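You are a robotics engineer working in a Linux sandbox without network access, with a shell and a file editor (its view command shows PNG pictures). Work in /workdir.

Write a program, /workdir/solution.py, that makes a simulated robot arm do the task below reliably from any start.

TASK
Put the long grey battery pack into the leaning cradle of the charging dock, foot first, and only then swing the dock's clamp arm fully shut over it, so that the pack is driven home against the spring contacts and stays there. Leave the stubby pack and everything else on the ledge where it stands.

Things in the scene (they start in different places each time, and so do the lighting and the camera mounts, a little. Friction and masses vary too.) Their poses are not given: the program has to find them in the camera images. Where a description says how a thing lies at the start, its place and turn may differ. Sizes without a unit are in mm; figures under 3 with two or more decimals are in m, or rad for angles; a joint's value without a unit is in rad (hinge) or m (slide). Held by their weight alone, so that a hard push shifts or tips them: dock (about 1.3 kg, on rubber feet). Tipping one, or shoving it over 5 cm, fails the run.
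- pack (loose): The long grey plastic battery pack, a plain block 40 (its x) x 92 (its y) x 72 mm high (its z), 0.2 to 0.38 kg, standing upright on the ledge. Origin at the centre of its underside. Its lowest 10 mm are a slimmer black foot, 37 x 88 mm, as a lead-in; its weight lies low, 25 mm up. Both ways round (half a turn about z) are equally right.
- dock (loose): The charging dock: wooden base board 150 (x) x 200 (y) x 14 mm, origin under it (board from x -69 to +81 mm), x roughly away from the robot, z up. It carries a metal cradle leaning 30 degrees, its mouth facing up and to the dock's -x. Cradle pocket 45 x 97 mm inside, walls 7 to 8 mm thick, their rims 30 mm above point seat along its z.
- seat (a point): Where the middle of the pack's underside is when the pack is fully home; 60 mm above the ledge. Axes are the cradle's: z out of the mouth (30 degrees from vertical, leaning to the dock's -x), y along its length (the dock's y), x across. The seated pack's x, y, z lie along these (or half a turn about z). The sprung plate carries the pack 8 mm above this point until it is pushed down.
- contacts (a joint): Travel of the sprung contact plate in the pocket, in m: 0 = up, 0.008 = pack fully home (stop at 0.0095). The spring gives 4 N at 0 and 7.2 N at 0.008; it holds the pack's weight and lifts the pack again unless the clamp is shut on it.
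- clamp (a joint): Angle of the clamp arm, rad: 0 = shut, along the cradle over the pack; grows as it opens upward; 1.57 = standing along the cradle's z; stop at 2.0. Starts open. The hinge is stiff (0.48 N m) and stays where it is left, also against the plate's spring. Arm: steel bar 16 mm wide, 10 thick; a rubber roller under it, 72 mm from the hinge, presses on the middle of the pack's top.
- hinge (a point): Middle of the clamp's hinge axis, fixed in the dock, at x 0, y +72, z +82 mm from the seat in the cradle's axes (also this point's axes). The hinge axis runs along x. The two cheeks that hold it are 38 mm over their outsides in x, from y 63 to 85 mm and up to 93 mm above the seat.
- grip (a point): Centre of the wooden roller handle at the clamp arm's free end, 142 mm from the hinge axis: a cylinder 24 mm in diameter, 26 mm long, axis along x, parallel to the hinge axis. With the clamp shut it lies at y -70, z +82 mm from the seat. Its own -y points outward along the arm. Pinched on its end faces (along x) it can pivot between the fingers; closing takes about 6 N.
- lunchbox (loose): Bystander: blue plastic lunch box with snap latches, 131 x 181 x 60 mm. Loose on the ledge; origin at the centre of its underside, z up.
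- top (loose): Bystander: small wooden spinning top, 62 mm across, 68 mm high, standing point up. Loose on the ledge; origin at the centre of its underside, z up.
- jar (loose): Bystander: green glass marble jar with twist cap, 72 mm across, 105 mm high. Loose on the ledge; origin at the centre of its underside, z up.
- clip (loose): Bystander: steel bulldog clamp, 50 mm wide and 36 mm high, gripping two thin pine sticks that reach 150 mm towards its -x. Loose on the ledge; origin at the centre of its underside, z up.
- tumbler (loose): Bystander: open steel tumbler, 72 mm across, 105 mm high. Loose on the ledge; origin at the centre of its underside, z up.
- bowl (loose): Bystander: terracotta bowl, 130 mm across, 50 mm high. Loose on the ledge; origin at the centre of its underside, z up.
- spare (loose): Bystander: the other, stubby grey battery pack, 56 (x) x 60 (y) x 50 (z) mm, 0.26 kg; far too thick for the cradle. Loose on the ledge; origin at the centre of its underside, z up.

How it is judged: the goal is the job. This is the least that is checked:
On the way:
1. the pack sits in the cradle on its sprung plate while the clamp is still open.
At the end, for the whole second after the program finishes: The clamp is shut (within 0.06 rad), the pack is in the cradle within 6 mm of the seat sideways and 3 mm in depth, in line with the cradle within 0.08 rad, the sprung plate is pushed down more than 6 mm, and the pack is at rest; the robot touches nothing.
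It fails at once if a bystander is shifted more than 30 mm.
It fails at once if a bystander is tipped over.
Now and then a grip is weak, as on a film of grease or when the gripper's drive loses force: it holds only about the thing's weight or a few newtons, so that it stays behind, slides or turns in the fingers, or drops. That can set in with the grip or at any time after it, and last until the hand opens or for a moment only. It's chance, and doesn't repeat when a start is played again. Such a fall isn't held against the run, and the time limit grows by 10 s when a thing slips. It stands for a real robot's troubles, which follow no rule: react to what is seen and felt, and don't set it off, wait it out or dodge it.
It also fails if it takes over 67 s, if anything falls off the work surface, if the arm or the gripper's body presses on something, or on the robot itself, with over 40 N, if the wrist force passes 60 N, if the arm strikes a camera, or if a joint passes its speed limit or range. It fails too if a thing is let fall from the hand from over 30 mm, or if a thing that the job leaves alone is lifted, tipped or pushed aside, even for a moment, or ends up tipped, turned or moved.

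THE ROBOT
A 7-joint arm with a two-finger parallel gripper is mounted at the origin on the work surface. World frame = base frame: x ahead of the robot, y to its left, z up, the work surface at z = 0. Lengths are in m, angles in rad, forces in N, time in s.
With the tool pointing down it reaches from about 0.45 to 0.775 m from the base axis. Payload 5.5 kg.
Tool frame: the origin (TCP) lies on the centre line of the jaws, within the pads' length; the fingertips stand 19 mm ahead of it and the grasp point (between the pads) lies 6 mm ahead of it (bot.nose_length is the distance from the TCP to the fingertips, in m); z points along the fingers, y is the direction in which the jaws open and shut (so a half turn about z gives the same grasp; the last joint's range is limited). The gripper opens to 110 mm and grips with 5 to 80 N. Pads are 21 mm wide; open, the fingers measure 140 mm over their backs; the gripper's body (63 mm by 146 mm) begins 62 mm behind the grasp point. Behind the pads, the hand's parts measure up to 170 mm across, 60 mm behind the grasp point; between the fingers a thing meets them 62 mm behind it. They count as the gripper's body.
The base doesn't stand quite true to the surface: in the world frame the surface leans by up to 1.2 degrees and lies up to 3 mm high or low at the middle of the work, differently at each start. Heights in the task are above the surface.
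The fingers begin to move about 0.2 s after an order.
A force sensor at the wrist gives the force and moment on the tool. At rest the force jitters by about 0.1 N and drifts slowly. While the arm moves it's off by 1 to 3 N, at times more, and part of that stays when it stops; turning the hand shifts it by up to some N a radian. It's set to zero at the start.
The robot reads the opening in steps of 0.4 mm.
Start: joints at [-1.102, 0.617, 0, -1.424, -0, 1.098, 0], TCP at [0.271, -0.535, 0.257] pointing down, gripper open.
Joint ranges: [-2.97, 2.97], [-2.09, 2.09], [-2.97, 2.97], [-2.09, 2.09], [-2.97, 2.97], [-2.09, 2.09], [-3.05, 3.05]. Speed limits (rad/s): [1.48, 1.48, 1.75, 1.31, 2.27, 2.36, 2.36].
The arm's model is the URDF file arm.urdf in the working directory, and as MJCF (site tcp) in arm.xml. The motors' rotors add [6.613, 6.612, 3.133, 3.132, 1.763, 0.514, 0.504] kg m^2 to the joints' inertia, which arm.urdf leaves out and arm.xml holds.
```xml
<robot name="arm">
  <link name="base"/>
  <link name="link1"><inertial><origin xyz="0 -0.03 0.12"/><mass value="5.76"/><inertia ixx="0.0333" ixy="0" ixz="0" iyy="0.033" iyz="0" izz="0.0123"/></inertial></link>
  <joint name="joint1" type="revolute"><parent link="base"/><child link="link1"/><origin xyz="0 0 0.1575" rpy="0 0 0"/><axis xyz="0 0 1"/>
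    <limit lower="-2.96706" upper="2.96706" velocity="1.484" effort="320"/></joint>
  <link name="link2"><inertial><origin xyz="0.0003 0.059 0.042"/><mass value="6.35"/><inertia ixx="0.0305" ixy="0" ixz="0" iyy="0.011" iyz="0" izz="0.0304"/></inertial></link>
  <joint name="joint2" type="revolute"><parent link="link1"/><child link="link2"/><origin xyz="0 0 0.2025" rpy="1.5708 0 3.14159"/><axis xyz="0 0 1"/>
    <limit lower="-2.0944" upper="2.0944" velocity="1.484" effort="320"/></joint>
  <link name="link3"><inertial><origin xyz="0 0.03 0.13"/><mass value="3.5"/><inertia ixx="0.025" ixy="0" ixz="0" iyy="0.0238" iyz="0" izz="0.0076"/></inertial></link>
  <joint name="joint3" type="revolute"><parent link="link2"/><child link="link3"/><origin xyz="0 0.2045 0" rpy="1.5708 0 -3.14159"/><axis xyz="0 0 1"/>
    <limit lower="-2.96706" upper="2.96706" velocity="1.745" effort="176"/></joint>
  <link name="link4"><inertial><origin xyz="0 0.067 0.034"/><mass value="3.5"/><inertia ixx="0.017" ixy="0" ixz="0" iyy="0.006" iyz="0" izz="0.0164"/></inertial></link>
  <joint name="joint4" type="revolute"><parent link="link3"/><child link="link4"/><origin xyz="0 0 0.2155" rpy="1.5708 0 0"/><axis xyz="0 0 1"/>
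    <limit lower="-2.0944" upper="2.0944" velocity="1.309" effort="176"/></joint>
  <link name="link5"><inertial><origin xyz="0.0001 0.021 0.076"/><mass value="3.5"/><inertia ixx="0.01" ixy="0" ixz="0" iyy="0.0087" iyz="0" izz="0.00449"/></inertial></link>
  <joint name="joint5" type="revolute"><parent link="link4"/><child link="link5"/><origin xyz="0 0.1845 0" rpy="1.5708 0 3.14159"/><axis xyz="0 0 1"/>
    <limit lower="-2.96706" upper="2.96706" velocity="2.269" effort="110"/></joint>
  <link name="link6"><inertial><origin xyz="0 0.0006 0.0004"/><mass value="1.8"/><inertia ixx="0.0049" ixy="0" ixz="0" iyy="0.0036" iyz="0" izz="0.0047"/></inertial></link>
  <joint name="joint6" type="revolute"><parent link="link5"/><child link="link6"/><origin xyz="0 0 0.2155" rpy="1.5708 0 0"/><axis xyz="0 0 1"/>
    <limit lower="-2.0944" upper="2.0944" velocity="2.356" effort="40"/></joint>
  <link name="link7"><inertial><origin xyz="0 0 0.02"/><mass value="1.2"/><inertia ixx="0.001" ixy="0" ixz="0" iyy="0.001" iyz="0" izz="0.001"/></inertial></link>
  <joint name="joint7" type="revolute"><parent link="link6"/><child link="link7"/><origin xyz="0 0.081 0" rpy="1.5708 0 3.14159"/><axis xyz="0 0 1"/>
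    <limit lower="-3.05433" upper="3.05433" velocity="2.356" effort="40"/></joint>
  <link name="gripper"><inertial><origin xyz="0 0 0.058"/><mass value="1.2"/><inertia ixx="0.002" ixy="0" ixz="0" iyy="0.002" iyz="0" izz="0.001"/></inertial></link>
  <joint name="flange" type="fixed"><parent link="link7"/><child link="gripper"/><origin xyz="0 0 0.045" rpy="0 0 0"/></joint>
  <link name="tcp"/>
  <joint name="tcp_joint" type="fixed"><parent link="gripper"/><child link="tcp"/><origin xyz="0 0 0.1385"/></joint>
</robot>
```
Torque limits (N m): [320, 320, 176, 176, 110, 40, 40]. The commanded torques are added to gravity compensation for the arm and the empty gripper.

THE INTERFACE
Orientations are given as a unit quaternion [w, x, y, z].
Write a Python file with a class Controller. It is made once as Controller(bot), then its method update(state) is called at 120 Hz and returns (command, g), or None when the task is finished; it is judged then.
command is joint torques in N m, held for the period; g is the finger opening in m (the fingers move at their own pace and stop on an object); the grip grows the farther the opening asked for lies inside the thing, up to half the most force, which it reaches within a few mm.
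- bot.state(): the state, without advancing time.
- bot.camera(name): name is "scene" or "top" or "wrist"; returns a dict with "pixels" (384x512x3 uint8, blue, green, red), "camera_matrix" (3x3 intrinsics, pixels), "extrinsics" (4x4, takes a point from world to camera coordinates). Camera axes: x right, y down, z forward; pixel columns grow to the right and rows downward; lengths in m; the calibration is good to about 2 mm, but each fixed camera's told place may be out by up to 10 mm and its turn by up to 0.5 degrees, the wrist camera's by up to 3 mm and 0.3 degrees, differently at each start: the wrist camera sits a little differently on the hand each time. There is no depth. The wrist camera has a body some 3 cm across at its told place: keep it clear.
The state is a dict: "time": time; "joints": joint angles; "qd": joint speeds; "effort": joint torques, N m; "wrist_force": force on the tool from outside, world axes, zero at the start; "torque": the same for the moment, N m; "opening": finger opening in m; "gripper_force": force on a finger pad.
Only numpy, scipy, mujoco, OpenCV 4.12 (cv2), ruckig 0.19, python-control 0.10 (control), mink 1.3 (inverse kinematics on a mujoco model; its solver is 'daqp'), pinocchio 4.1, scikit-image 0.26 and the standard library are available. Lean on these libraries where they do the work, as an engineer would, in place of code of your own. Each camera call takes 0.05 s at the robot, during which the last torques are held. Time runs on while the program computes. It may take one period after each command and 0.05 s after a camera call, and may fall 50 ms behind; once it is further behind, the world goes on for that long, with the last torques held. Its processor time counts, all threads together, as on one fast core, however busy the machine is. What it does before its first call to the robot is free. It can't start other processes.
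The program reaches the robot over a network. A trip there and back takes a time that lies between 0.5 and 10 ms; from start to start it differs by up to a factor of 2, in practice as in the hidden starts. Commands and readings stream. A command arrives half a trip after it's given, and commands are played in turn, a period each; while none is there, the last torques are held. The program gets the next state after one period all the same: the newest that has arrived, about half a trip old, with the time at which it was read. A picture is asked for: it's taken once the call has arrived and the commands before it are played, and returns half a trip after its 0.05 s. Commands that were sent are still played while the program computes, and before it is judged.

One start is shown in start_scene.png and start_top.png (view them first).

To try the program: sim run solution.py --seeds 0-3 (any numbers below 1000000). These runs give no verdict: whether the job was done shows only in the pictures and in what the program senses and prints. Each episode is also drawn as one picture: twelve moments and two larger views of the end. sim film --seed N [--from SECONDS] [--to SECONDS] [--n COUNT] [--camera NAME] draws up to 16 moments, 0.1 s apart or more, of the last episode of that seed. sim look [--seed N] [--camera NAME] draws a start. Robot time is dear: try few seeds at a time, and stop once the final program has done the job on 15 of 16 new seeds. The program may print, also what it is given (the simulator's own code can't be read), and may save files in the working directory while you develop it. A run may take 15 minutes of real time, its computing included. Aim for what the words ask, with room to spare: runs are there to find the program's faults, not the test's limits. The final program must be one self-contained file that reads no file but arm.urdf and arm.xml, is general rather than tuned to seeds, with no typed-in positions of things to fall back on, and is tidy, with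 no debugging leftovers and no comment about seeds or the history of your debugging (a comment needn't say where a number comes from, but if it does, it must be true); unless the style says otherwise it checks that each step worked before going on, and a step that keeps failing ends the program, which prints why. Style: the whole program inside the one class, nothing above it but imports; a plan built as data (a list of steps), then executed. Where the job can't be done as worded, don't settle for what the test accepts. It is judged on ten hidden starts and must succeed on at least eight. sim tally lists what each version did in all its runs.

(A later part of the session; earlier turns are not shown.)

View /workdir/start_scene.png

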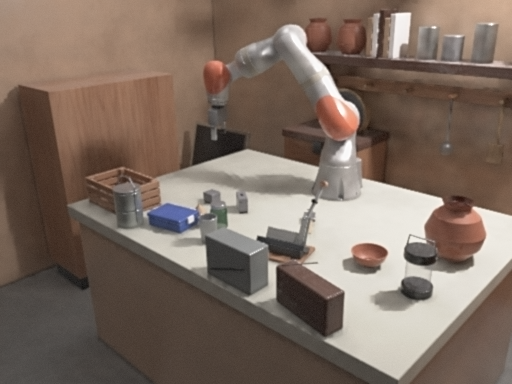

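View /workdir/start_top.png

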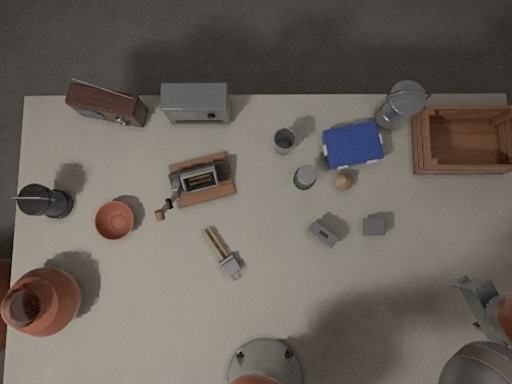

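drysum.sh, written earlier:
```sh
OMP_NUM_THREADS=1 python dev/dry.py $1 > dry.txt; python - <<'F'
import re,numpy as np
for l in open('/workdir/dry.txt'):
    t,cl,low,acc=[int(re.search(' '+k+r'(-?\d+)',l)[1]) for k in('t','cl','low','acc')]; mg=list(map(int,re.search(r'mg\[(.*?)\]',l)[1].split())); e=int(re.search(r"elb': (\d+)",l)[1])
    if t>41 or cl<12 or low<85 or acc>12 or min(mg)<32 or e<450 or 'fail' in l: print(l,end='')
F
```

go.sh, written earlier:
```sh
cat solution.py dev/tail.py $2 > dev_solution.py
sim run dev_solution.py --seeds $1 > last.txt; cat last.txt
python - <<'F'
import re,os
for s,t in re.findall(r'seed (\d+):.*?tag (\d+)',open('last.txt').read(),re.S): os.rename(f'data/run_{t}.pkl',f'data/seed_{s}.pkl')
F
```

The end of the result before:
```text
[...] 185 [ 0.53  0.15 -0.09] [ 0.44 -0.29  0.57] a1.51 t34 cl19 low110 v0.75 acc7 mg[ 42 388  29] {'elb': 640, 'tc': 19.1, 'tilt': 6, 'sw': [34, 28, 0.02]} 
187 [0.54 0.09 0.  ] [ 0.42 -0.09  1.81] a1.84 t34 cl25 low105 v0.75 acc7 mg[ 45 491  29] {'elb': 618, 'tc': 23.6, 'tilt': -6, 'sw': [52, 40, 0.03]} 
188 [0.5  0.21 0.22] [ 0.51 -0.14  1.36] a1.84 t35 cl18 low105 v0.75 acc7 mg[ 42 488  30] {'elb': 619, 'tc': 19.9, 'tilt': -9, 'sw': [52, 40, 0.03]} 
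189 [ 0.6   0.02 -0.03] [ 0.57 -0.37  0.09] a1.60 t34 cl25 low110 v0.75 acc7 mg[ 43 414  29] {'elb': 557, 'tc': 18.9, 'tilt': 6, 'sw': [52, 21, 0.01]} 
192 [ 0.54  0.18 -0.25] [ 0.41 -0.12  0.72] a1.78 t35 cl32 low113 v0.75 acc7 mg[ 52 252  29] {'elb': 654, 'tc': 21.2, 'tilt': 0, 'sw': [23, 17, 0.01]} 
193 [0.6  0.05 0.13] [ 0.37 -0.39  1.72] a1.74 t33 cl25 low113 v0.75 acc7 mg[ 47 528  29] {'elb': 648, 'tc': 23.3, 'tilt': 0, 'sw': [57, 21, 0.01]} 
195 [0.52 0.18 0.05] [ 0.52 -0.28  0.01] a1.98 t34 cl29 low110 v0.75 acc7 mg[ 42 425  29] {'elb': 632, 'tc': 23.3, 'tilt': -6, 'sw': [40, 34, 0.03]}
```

```bash
cd /workdir; sed -i 's/(t\[0\] - 0.4) \*\* 2 + 3/t[0] ** 2 + 3/' solution.py; sed -i 's/min(mg)<32/mg[0]<32/' dev/drysum.sh; time sh dev/go.sh 1; python dev/show.py 1
```

View /workdir/m.png

View /workdir/m3.png

```text
seed 1: ran (19.19 s, 0.28 s of it while the program computed)
  peaks (forces smoothed over 0.04 s; joint_speed as a share of its limit): {'wrist_N': 5.32, 'joint_speed': 0.75}
  printed:
    tag 3818769
    10.1 s: 'pick pack' failed: no grasp suits both the pack and the cradle; next: 'measure pack'
    12.7 s: 'pick pack' failed: no grasp suits both the pack and the cradle; next: 'measure pack'
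    15.3 s: 'pick pack' failed: no grasp suits both the pack and the cradle; next: 'measure pack'
    Giving up: 'pick pack' failed 4 times: no grasp suits both the pack and the cradle
seed 1 drawn, picture: /workdir/pics/film_3_1.png
1 run
0.00 == survey
0.89 == measure dock
6.72 {'left pad': 0.77, 'right pad': 0.71} mount [-0.35  0.67 -1.46  0.    0.    0.  ] 
6.82 {'dock': 0.96} dock [679.03 240.94  -4.44   0.     0.    15.64] 
6.97 {'clamp': 0.6} clamp [0.   0.   0.   2.08 0.   0.  ] 
7.17 {'left pad': 0.92, 'right pad': 0.61, 'dock': 0.94, 'cradle': 0.78, 'clamp': 0.51} mount [ 0.36  0.22 -1.02 -0.32 -0.24  0.07] dock [679.34 238.77  -5.29   0.15   1.01  15.77] clamp [0.   0.   0.   1.59 0.   0.  ] 
7.17 == measure pack
10.07 {'pack': 0.88} pack [ 462.05 -318.26    0.64    0.47    0.09   54.08] 
10.07 == pick pack
10.12 FAIL no grasp suits both the pack and the cradle
10.12 == measure pack
12.67 {'pack': 0.86} pack [ 462.03 -318.77    0.58    0.22    0.43   54.11] 
12.67 == pick pack
12.72 FAIL no grasp suits both the pack and the cradle
12.72 == measure pack
15.25 {'pack': 0.87} pack [ 462.16 -318.58    0.92    0.24    0.2    54.13] 
15.25 == pick pack
15.30 FAIL no grasp suits both the pack and the cradle
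15.30 == measure pack
17.84 {'pack': 0.86} pack [ 462.22 -318.67    0.73    0.17    0.27   54.06] 
17.84 == pick pack
17.89 FAIL no grasp suits both the pack and the cradle

real	0m15.748s
user	0m0.040s
sys	0m0.024s
```

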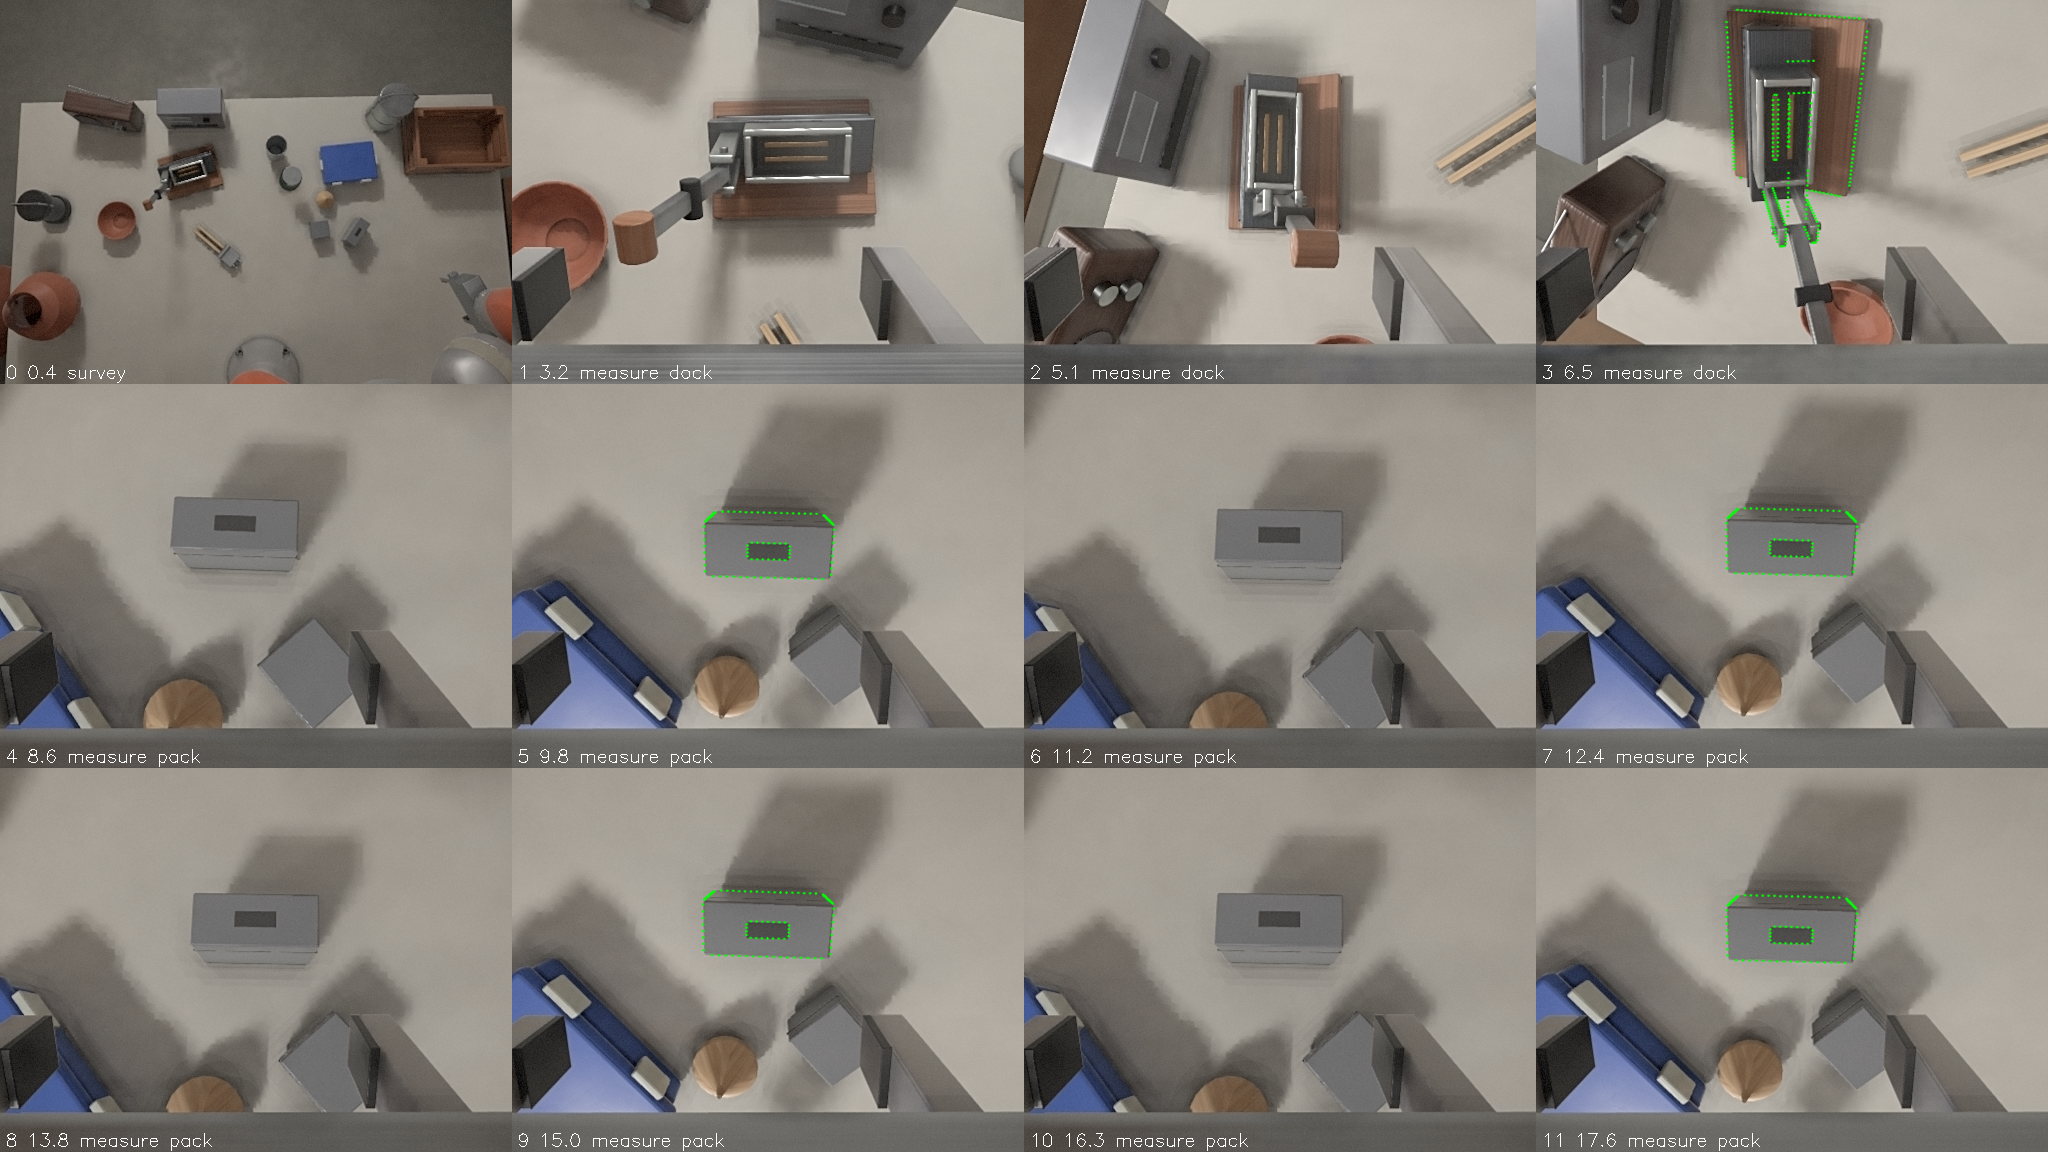

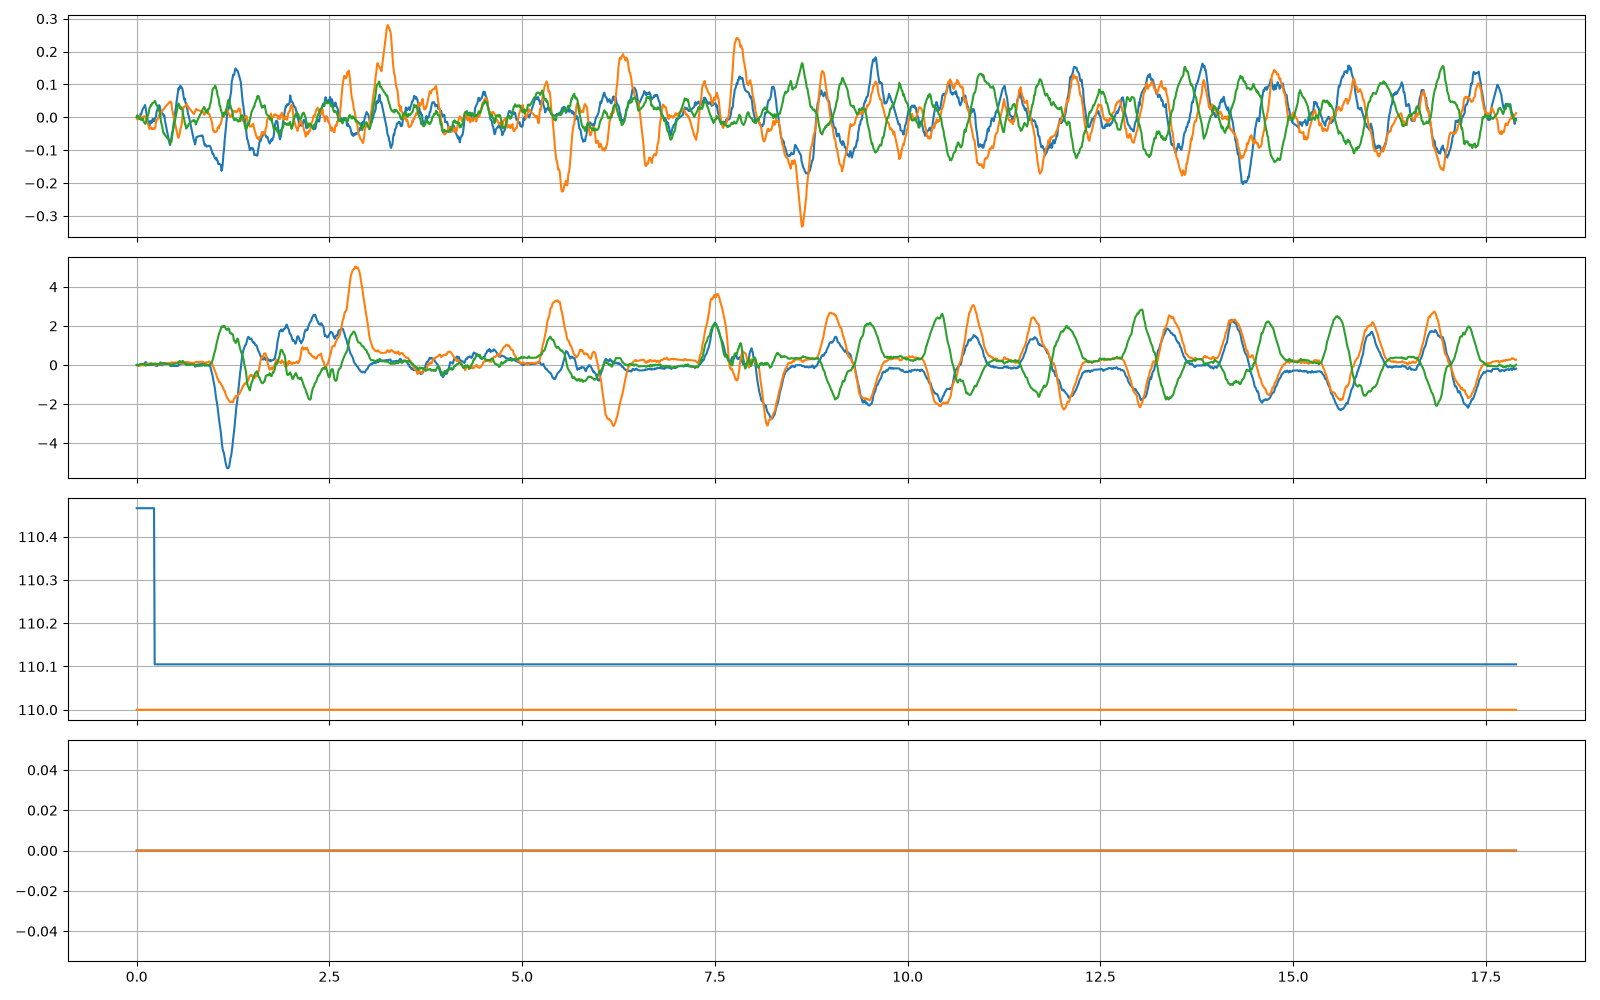

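```bash
cd /workdir; PYTHONPATH=dev python - <<'E'
from ed import F
f=F()
f.rep('''        scores = sum(self._outline_scores(view, "clamp", hinge @ swings) for view in views)
''','''        scores = sum(self._outline_scores(view, "clamp", hinge @ swings)
                     + 25 * self._handle_scores(view, hinge @ swings) for view in views)
''')
f.rep('''    def _seated_height(''','''    def _handle_scores(self, view, frames):
        """For each pose of the clamp, minus the share of the handle and bar with the wrong colour."""
        handle = list(itertools.product((-0.008, 0, 0.008), (-0.149, -0.135), (-0.007, 0.007)))
        bar = [(0, y, 0) for y in np.linspace(-0.085, -0.02, 9)]
        pixels = self._project(view, self._apply(frames, handle + bar)).astype(np.float32)
        light, warm = cv2.split(cv2.remap(view["image"], pixels, None, cv2.INTER_LINEAR))
        wooden, seen = warm > 0.2 * light, cv2.remap(view["clear"], pixels, None, cv2.INTER_NEAREST)
        wrong = np.where(seen, wooden != (np.arange(pixels.shape[1]) < len(handle)), 0.15)
        return -wrong.mean(1)

    def _seated_height(''')
f.rep('''        yield from self._find_clamp(views)
        free = {"mount": mount, "dock": [0.005] * 3 + [0.01] * 3, "clamp": [0, 0, 0, 0.1, 0, 0]}
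        match = yield from self._refine(views, pads + ["dock", "cradle", "clamp"], free, (4, 3, 2))
''','''        free = {"mount": [0.002] * 3 + [0.003] * 3, "dock": [0.005] * 3 + [0.01] * 3}
        yield from self._refine(views, pads + ["dock", "cradle"], free, (5, 3))
        yield from self._find_clamp(views)
        free["clamp"] = [0, 0, 0, 0.1, 0, 0]
        match = yield from self._refine(views, pads + ["dock", "cradle", "clamp"], free, (3, 2))
''')
f.rep("        mount = [0.002] * 3 + [0.003] * 3\n","")
f.save()
E
cat > dev/t2.py <<'E'
from off import *
for seed in sys.argv[1:]:
    S,L,N=load(seed); c=new(); V=[]; it=iter(S[1:])
    print(seed,S[1]['shot']['camera_matrix'].ravel()[[0,2,5]],f6(np.linalg.inv(S[1]['shot']['extrinsics']@S[1]['tool'])))
    mk=lambda s:c._make_view(s['c'],s['shot'],s['tool'],s['op'])
    def f(*a,**k):
        s=next(it); V.append((mk(s),s['shot']['pixels'])); return V[-1][0]; yield
    _,c.poses['dock']=run(c._spot_dock(mk(S[0]))); r0=c._refine
    def rf(*a):
        r=yield from r0(*a); print({k:round(float(v),2) for k,v in r.items()},*[f6(c.poses[k]) for k in a[2]]); return r
    c._refine=rf; c._view=f; run(c._measure_dock()); B=['dock','cradle','clamp','left pad','right pad']
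    for v,p in V: print([np.array([e.mean(),np.median(abs(e))]) for e in (c._edge_errors(c._match_edges(v,b,B,2)) for b in B)])
cv2.imwrite('m.png',grid([draw(c,v,p,B) for v,p in V],2))
E
python dev/t2.py 1
```

View /workdir/m.png

```text
1 [400.15 256.79 194.77] [ -64.65  -18.18 -117.09  -14.96    0.02  -89.97]
{'left pad': 0.77, 'right pad': 0.71} [-0.35  0.67 -1.46  0.    0.    0.  ]
{'dock': 0.96} [679.03 240.94  -4.44   0.     0.    15.64]
{'left pad': 0.86, 'right pad': 0.59, 'dock': 0.96, 'cradle': 0.85} [ 0.5   0.27 -0.97 -0.25 -0.32  0.03] [678.68 238.56  -5.     0.44   1.19  15.76]
{'clamp': 0.73} [   0.     0.     0.  -107.6    0.     0. ]
{'left pad': 0.89, 'right pad': 0.58, 'dock': 1.0, 'cradle': 0.92, 'clamp': 0.74} [ 0.68  0.44 -0.91 -0.25 -0.36  0.07] [678.47 238.32  -4.15   0.43   1.17  15.81] [   0.      0.      0.   -107.55    0.      0.  ]
[array([0.19, 0.27]), array([-0.06,  0.31]), array([0.25, 1.04]), array([0.47, 0.66]), array([-0.09,  0.42])]
[array([0.1 , 0.26]), array([-0.28,  0.42]), array([0.17, 0.27]), array([-0.01,  0.61]), array([0.13, 0.15])]
[array([0.26, 0.31]), array([-0.17,  0.29]), array([0.01, 0.32]), array([0.59, 0.92]), array([-0.  ,  0.24])]
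```

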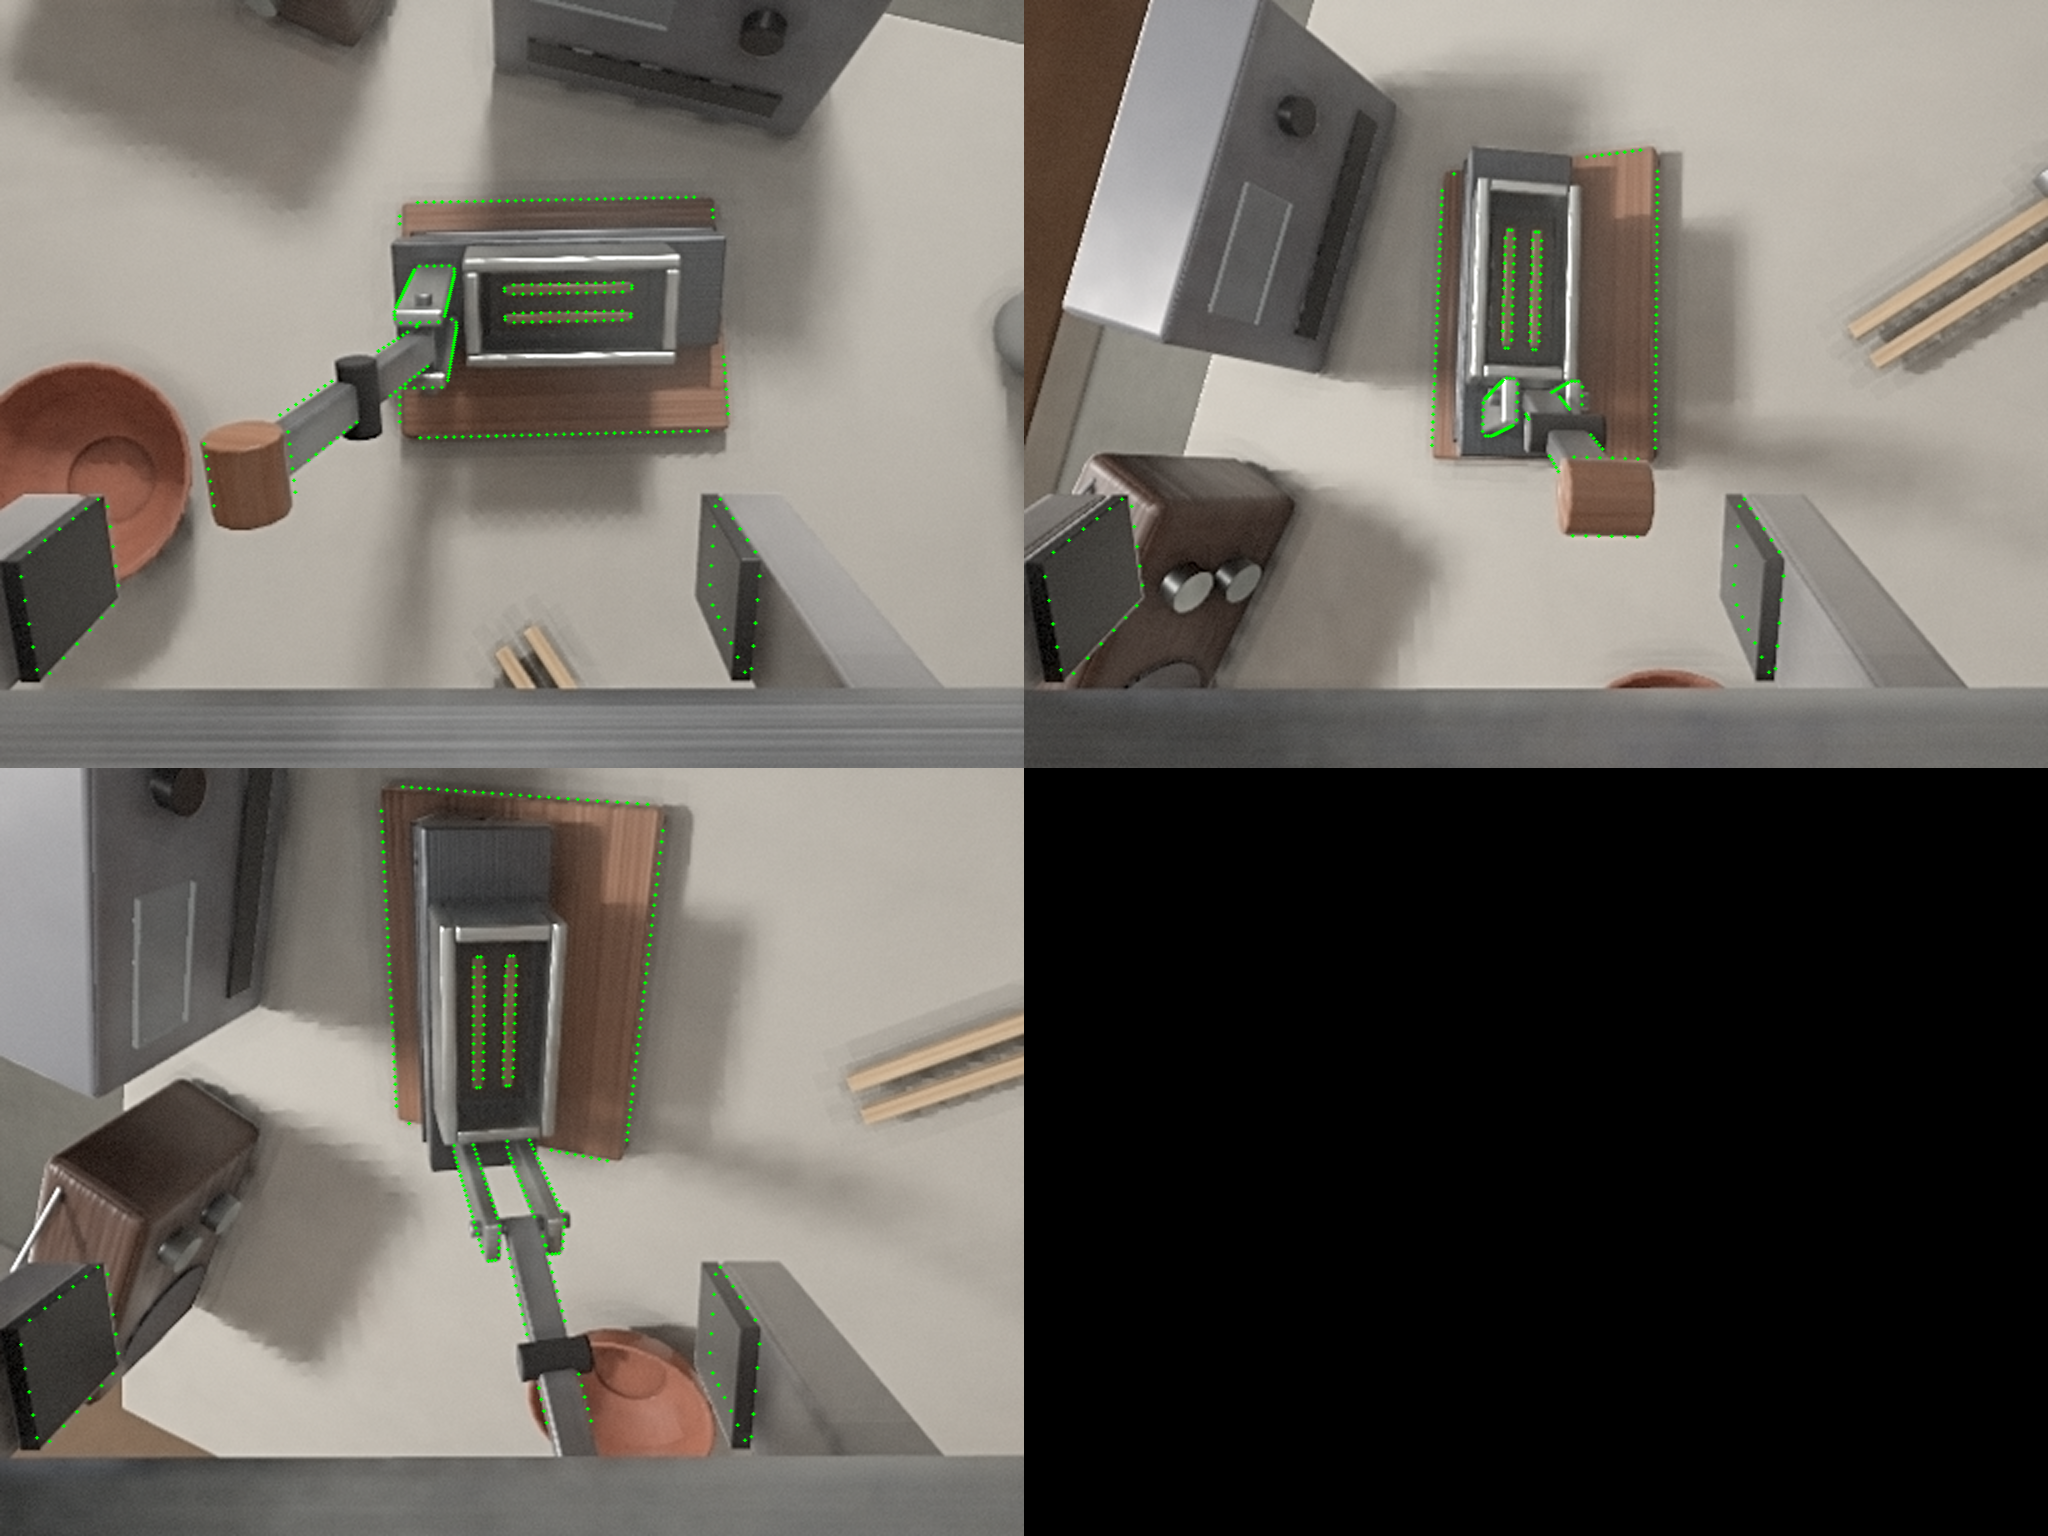

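```bash
cd /workdir; PYTHONPATH=dev python - <<'E'
from ed import F
f=F()
f.rep('((0, -0.2, 5.3), (10.4, 0, 13.2), 0, "xz", "any")','((0, 1.2, 5.3), (10.4, 1.4, 13.2), 0, "xyz", "dark")')
f.rep('((0, 0.2, 5.3), (10.4, 0, 13.2), 0, "xz", "any")','((0, -1.2, 5.3), (10.4, 1.4, 13.2), 0, "xyz", "dark")')
f.rep('''        yield from self._refine(views, pads, {"mount": [0.003] * 3 + [0] * 3}, (14, 8, 4))
''','''        yield from self._find_mount(views, pads)
''')
f.rep('''    def _find_clamp(''','''    def _find_mount(self, views, pads):
        """Corrects the wrist camera's told place from where it sees the finger pads."""
        self.poses["mount"] = np.eye(4)
        steps = np.linspace(-0.004, 0.004, 9)
        shifts = np.array([self._pose(shift) for shift in itertools.product(steps, repeat=3)])
        scores = 0
        for view in views:
            yield from self._brace()
            moves = np.linalg.inv(view["told"]) @ shifts @ view["told"]
            scores += sum(self._outline_scores(view, pad, moves @ self._frame(pad, view)) for pad in pads)
        self.poses["mount"] = shifts[scores.argmax()]
        yield from self._refine(views, pads, {"mount": [0.002] * 3 + [0] * 3}, (4, 2))

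    def _find_clamp(''')
f.save()
E
python dev/t2.py 1;  sh dev/go.sh 1; python dev/show.py 1
```

View /workdir/m.png

View /workdir/m3.png

```text
1 [400.15 256.79 194.77] [ -64.65  -18.18 -117.09  -14.96    0.02  -89.97]
{'left pad': 0.97, 'right pad': 1.0} [-2.17  1.71  1.66  0.    0.    0.  ]
{'dock': 0.97} [678.45 238.53  -4.99   0.     0.    15.58]
{'left pad': 1.0, 'right pad': 1.0, 'dock': 0.96, 'cradle': 0.91} [-2.04  1.56  1.81 -0.05 -0.07 -0.06] [678.03 237.76  -3.71   0.28   0.89  15.49]
{'clamp': 0.93} [   0.      0.      0.   -107.42    0.      0.  ]
{'left pad': 0.97, 'right pad': 0.99, 'dock': 1.0, 'cradle': 0.95, 'clamp': 0.88} [-2.06  1.51  1.79 -0.07 -0.06 -0.06] [677.93 237.67  -3.27   0.31   0.91  15.47] [   0.      0.      0.   -107.38    0.      0.  ]
[array([0.13, 0.25]), array([0.04, 0.26]), array([0.18, 0.34]), array([0.18, 0.14]), array([-0.33,  0.32])]
[array([0.08, 0.21]), array([-0.13,  0.33]), array([0.15, 0.35]), array([0.44, 0.66]), array([-0.08,  0.06])]
[array([0.16, 0.23]), array([-0.17,  0.3 ]), array([0.02, 0.27]), array([0.38, 0.36]), array([0.18, 0.3 ])]
seed 1: ran (42.96 s, 0.17 s of it while the program computed)
  peaks (forces smoothed over 0.04 s; joint_speed as a share of its limit): {'wrist_N': 7.87, 'joint_speed': 0.75}
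  printed:
    tag 3818769
    13.9 s: 'pick pack' failed: the pack slips in the fingers; next: 'measure pack'
    23.2 s: 'pick pack' failed: the pack slips in the fingers; next: 'measure pack'
    32.4 s: 'pick pack' failed: the pack slips in the fingers; next: 'measure pack'
    Giving up: 'pick pack' failed 4 times: the pack slips in the fingers
seed 1 drawn, picture: /workdir/pics/film_4_1.png
1 run
0.00 == survey
0.88 == measure dock
6.81 {'left pad': 0.97, 'right pad': 1.0} mount [-2.16  1.7   1.66  0.    0.    0.  ] 
6.91 {'dock': 0.97} dock [678.49 238.56  -5.05   0.     0.    15.59] 
7.01 {'left pad': 1.0, 'right pad': 1.0, 'dock': 0.96, 'cradle': 0.91} mount [-2.06  1.55  1.81 -0.06 -0.06 -0.05] dock [678.07 237.75  -3.68   0.24   0.9   15.47] 
7.16 {'clamp': 0.89} clamp [   0.      0.      0.   -107.29    0.      0.  ] 
7.26 {'left pad': 0.97, 'right pad': 1.0, 'dock': 1.0, 'cradle': 0.94, 'clamp': 0.88} mount [-2.04  1.52  1.8  -0.07 -0.07 -0.05] dock [677.93 237.63  -3.29   0.29   0.92  15.47] clamp [   0.      0.      0.   -107.35    0.      0.  ] 
7.26 == measure pack
10.11 {'pack': 0.89} pack [ 460.67 -317.4     1.73    0.53   -0.07   53.87] 
10.11 == pick pack
10.16 tilt 0.0 slack 0.0
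13.95 {'pack': 0.88} pack [   7.82   -0.45   50.29 -171.46    0.1    90.34] 
13.95 FAIL the pack slips in the fingers
13.95 == measure pack
19.32 {'pack': 0.86} pack [ 462.71 -318.15    1.47    0.37   -0.08   54.21] 
19.32 == pick pack
19.37 tilt -0.0 slack 0.0
23.16 {'pack': 0.86} pack [   8.35    0.07   52.77 -171.98    0.21   90.07] 
23.16 FAIL the pack slips in the fingers
23.16 == measure pack
28.52 {'pack': 0.88} pack [ 464.57 -318.91    1.69    0.34   -0.07   54.31] 
28.52 == pick pack
28.57 tilt -0.0 slack 0.0
32.37 {'pack': 0.88} pack [   8.41    0.26   54.98 -172.67    0.31   89.81] 
32.37 FAIL the pack slips in the fingers
32.37 == measure pack
37.82 {'pack': 0.91} pack [ 465.76 -319.11    1.66    0.35   -0.14   54.19] 
37.82 == pick pack
37.87 tilt 0.0 slack 0.0
41.66 {'pack': 0.88} pack [   8.54    0.44   54.81 -172.67    0.42   89.93] 
41.66 FAIL the pack slips in the fingers
```

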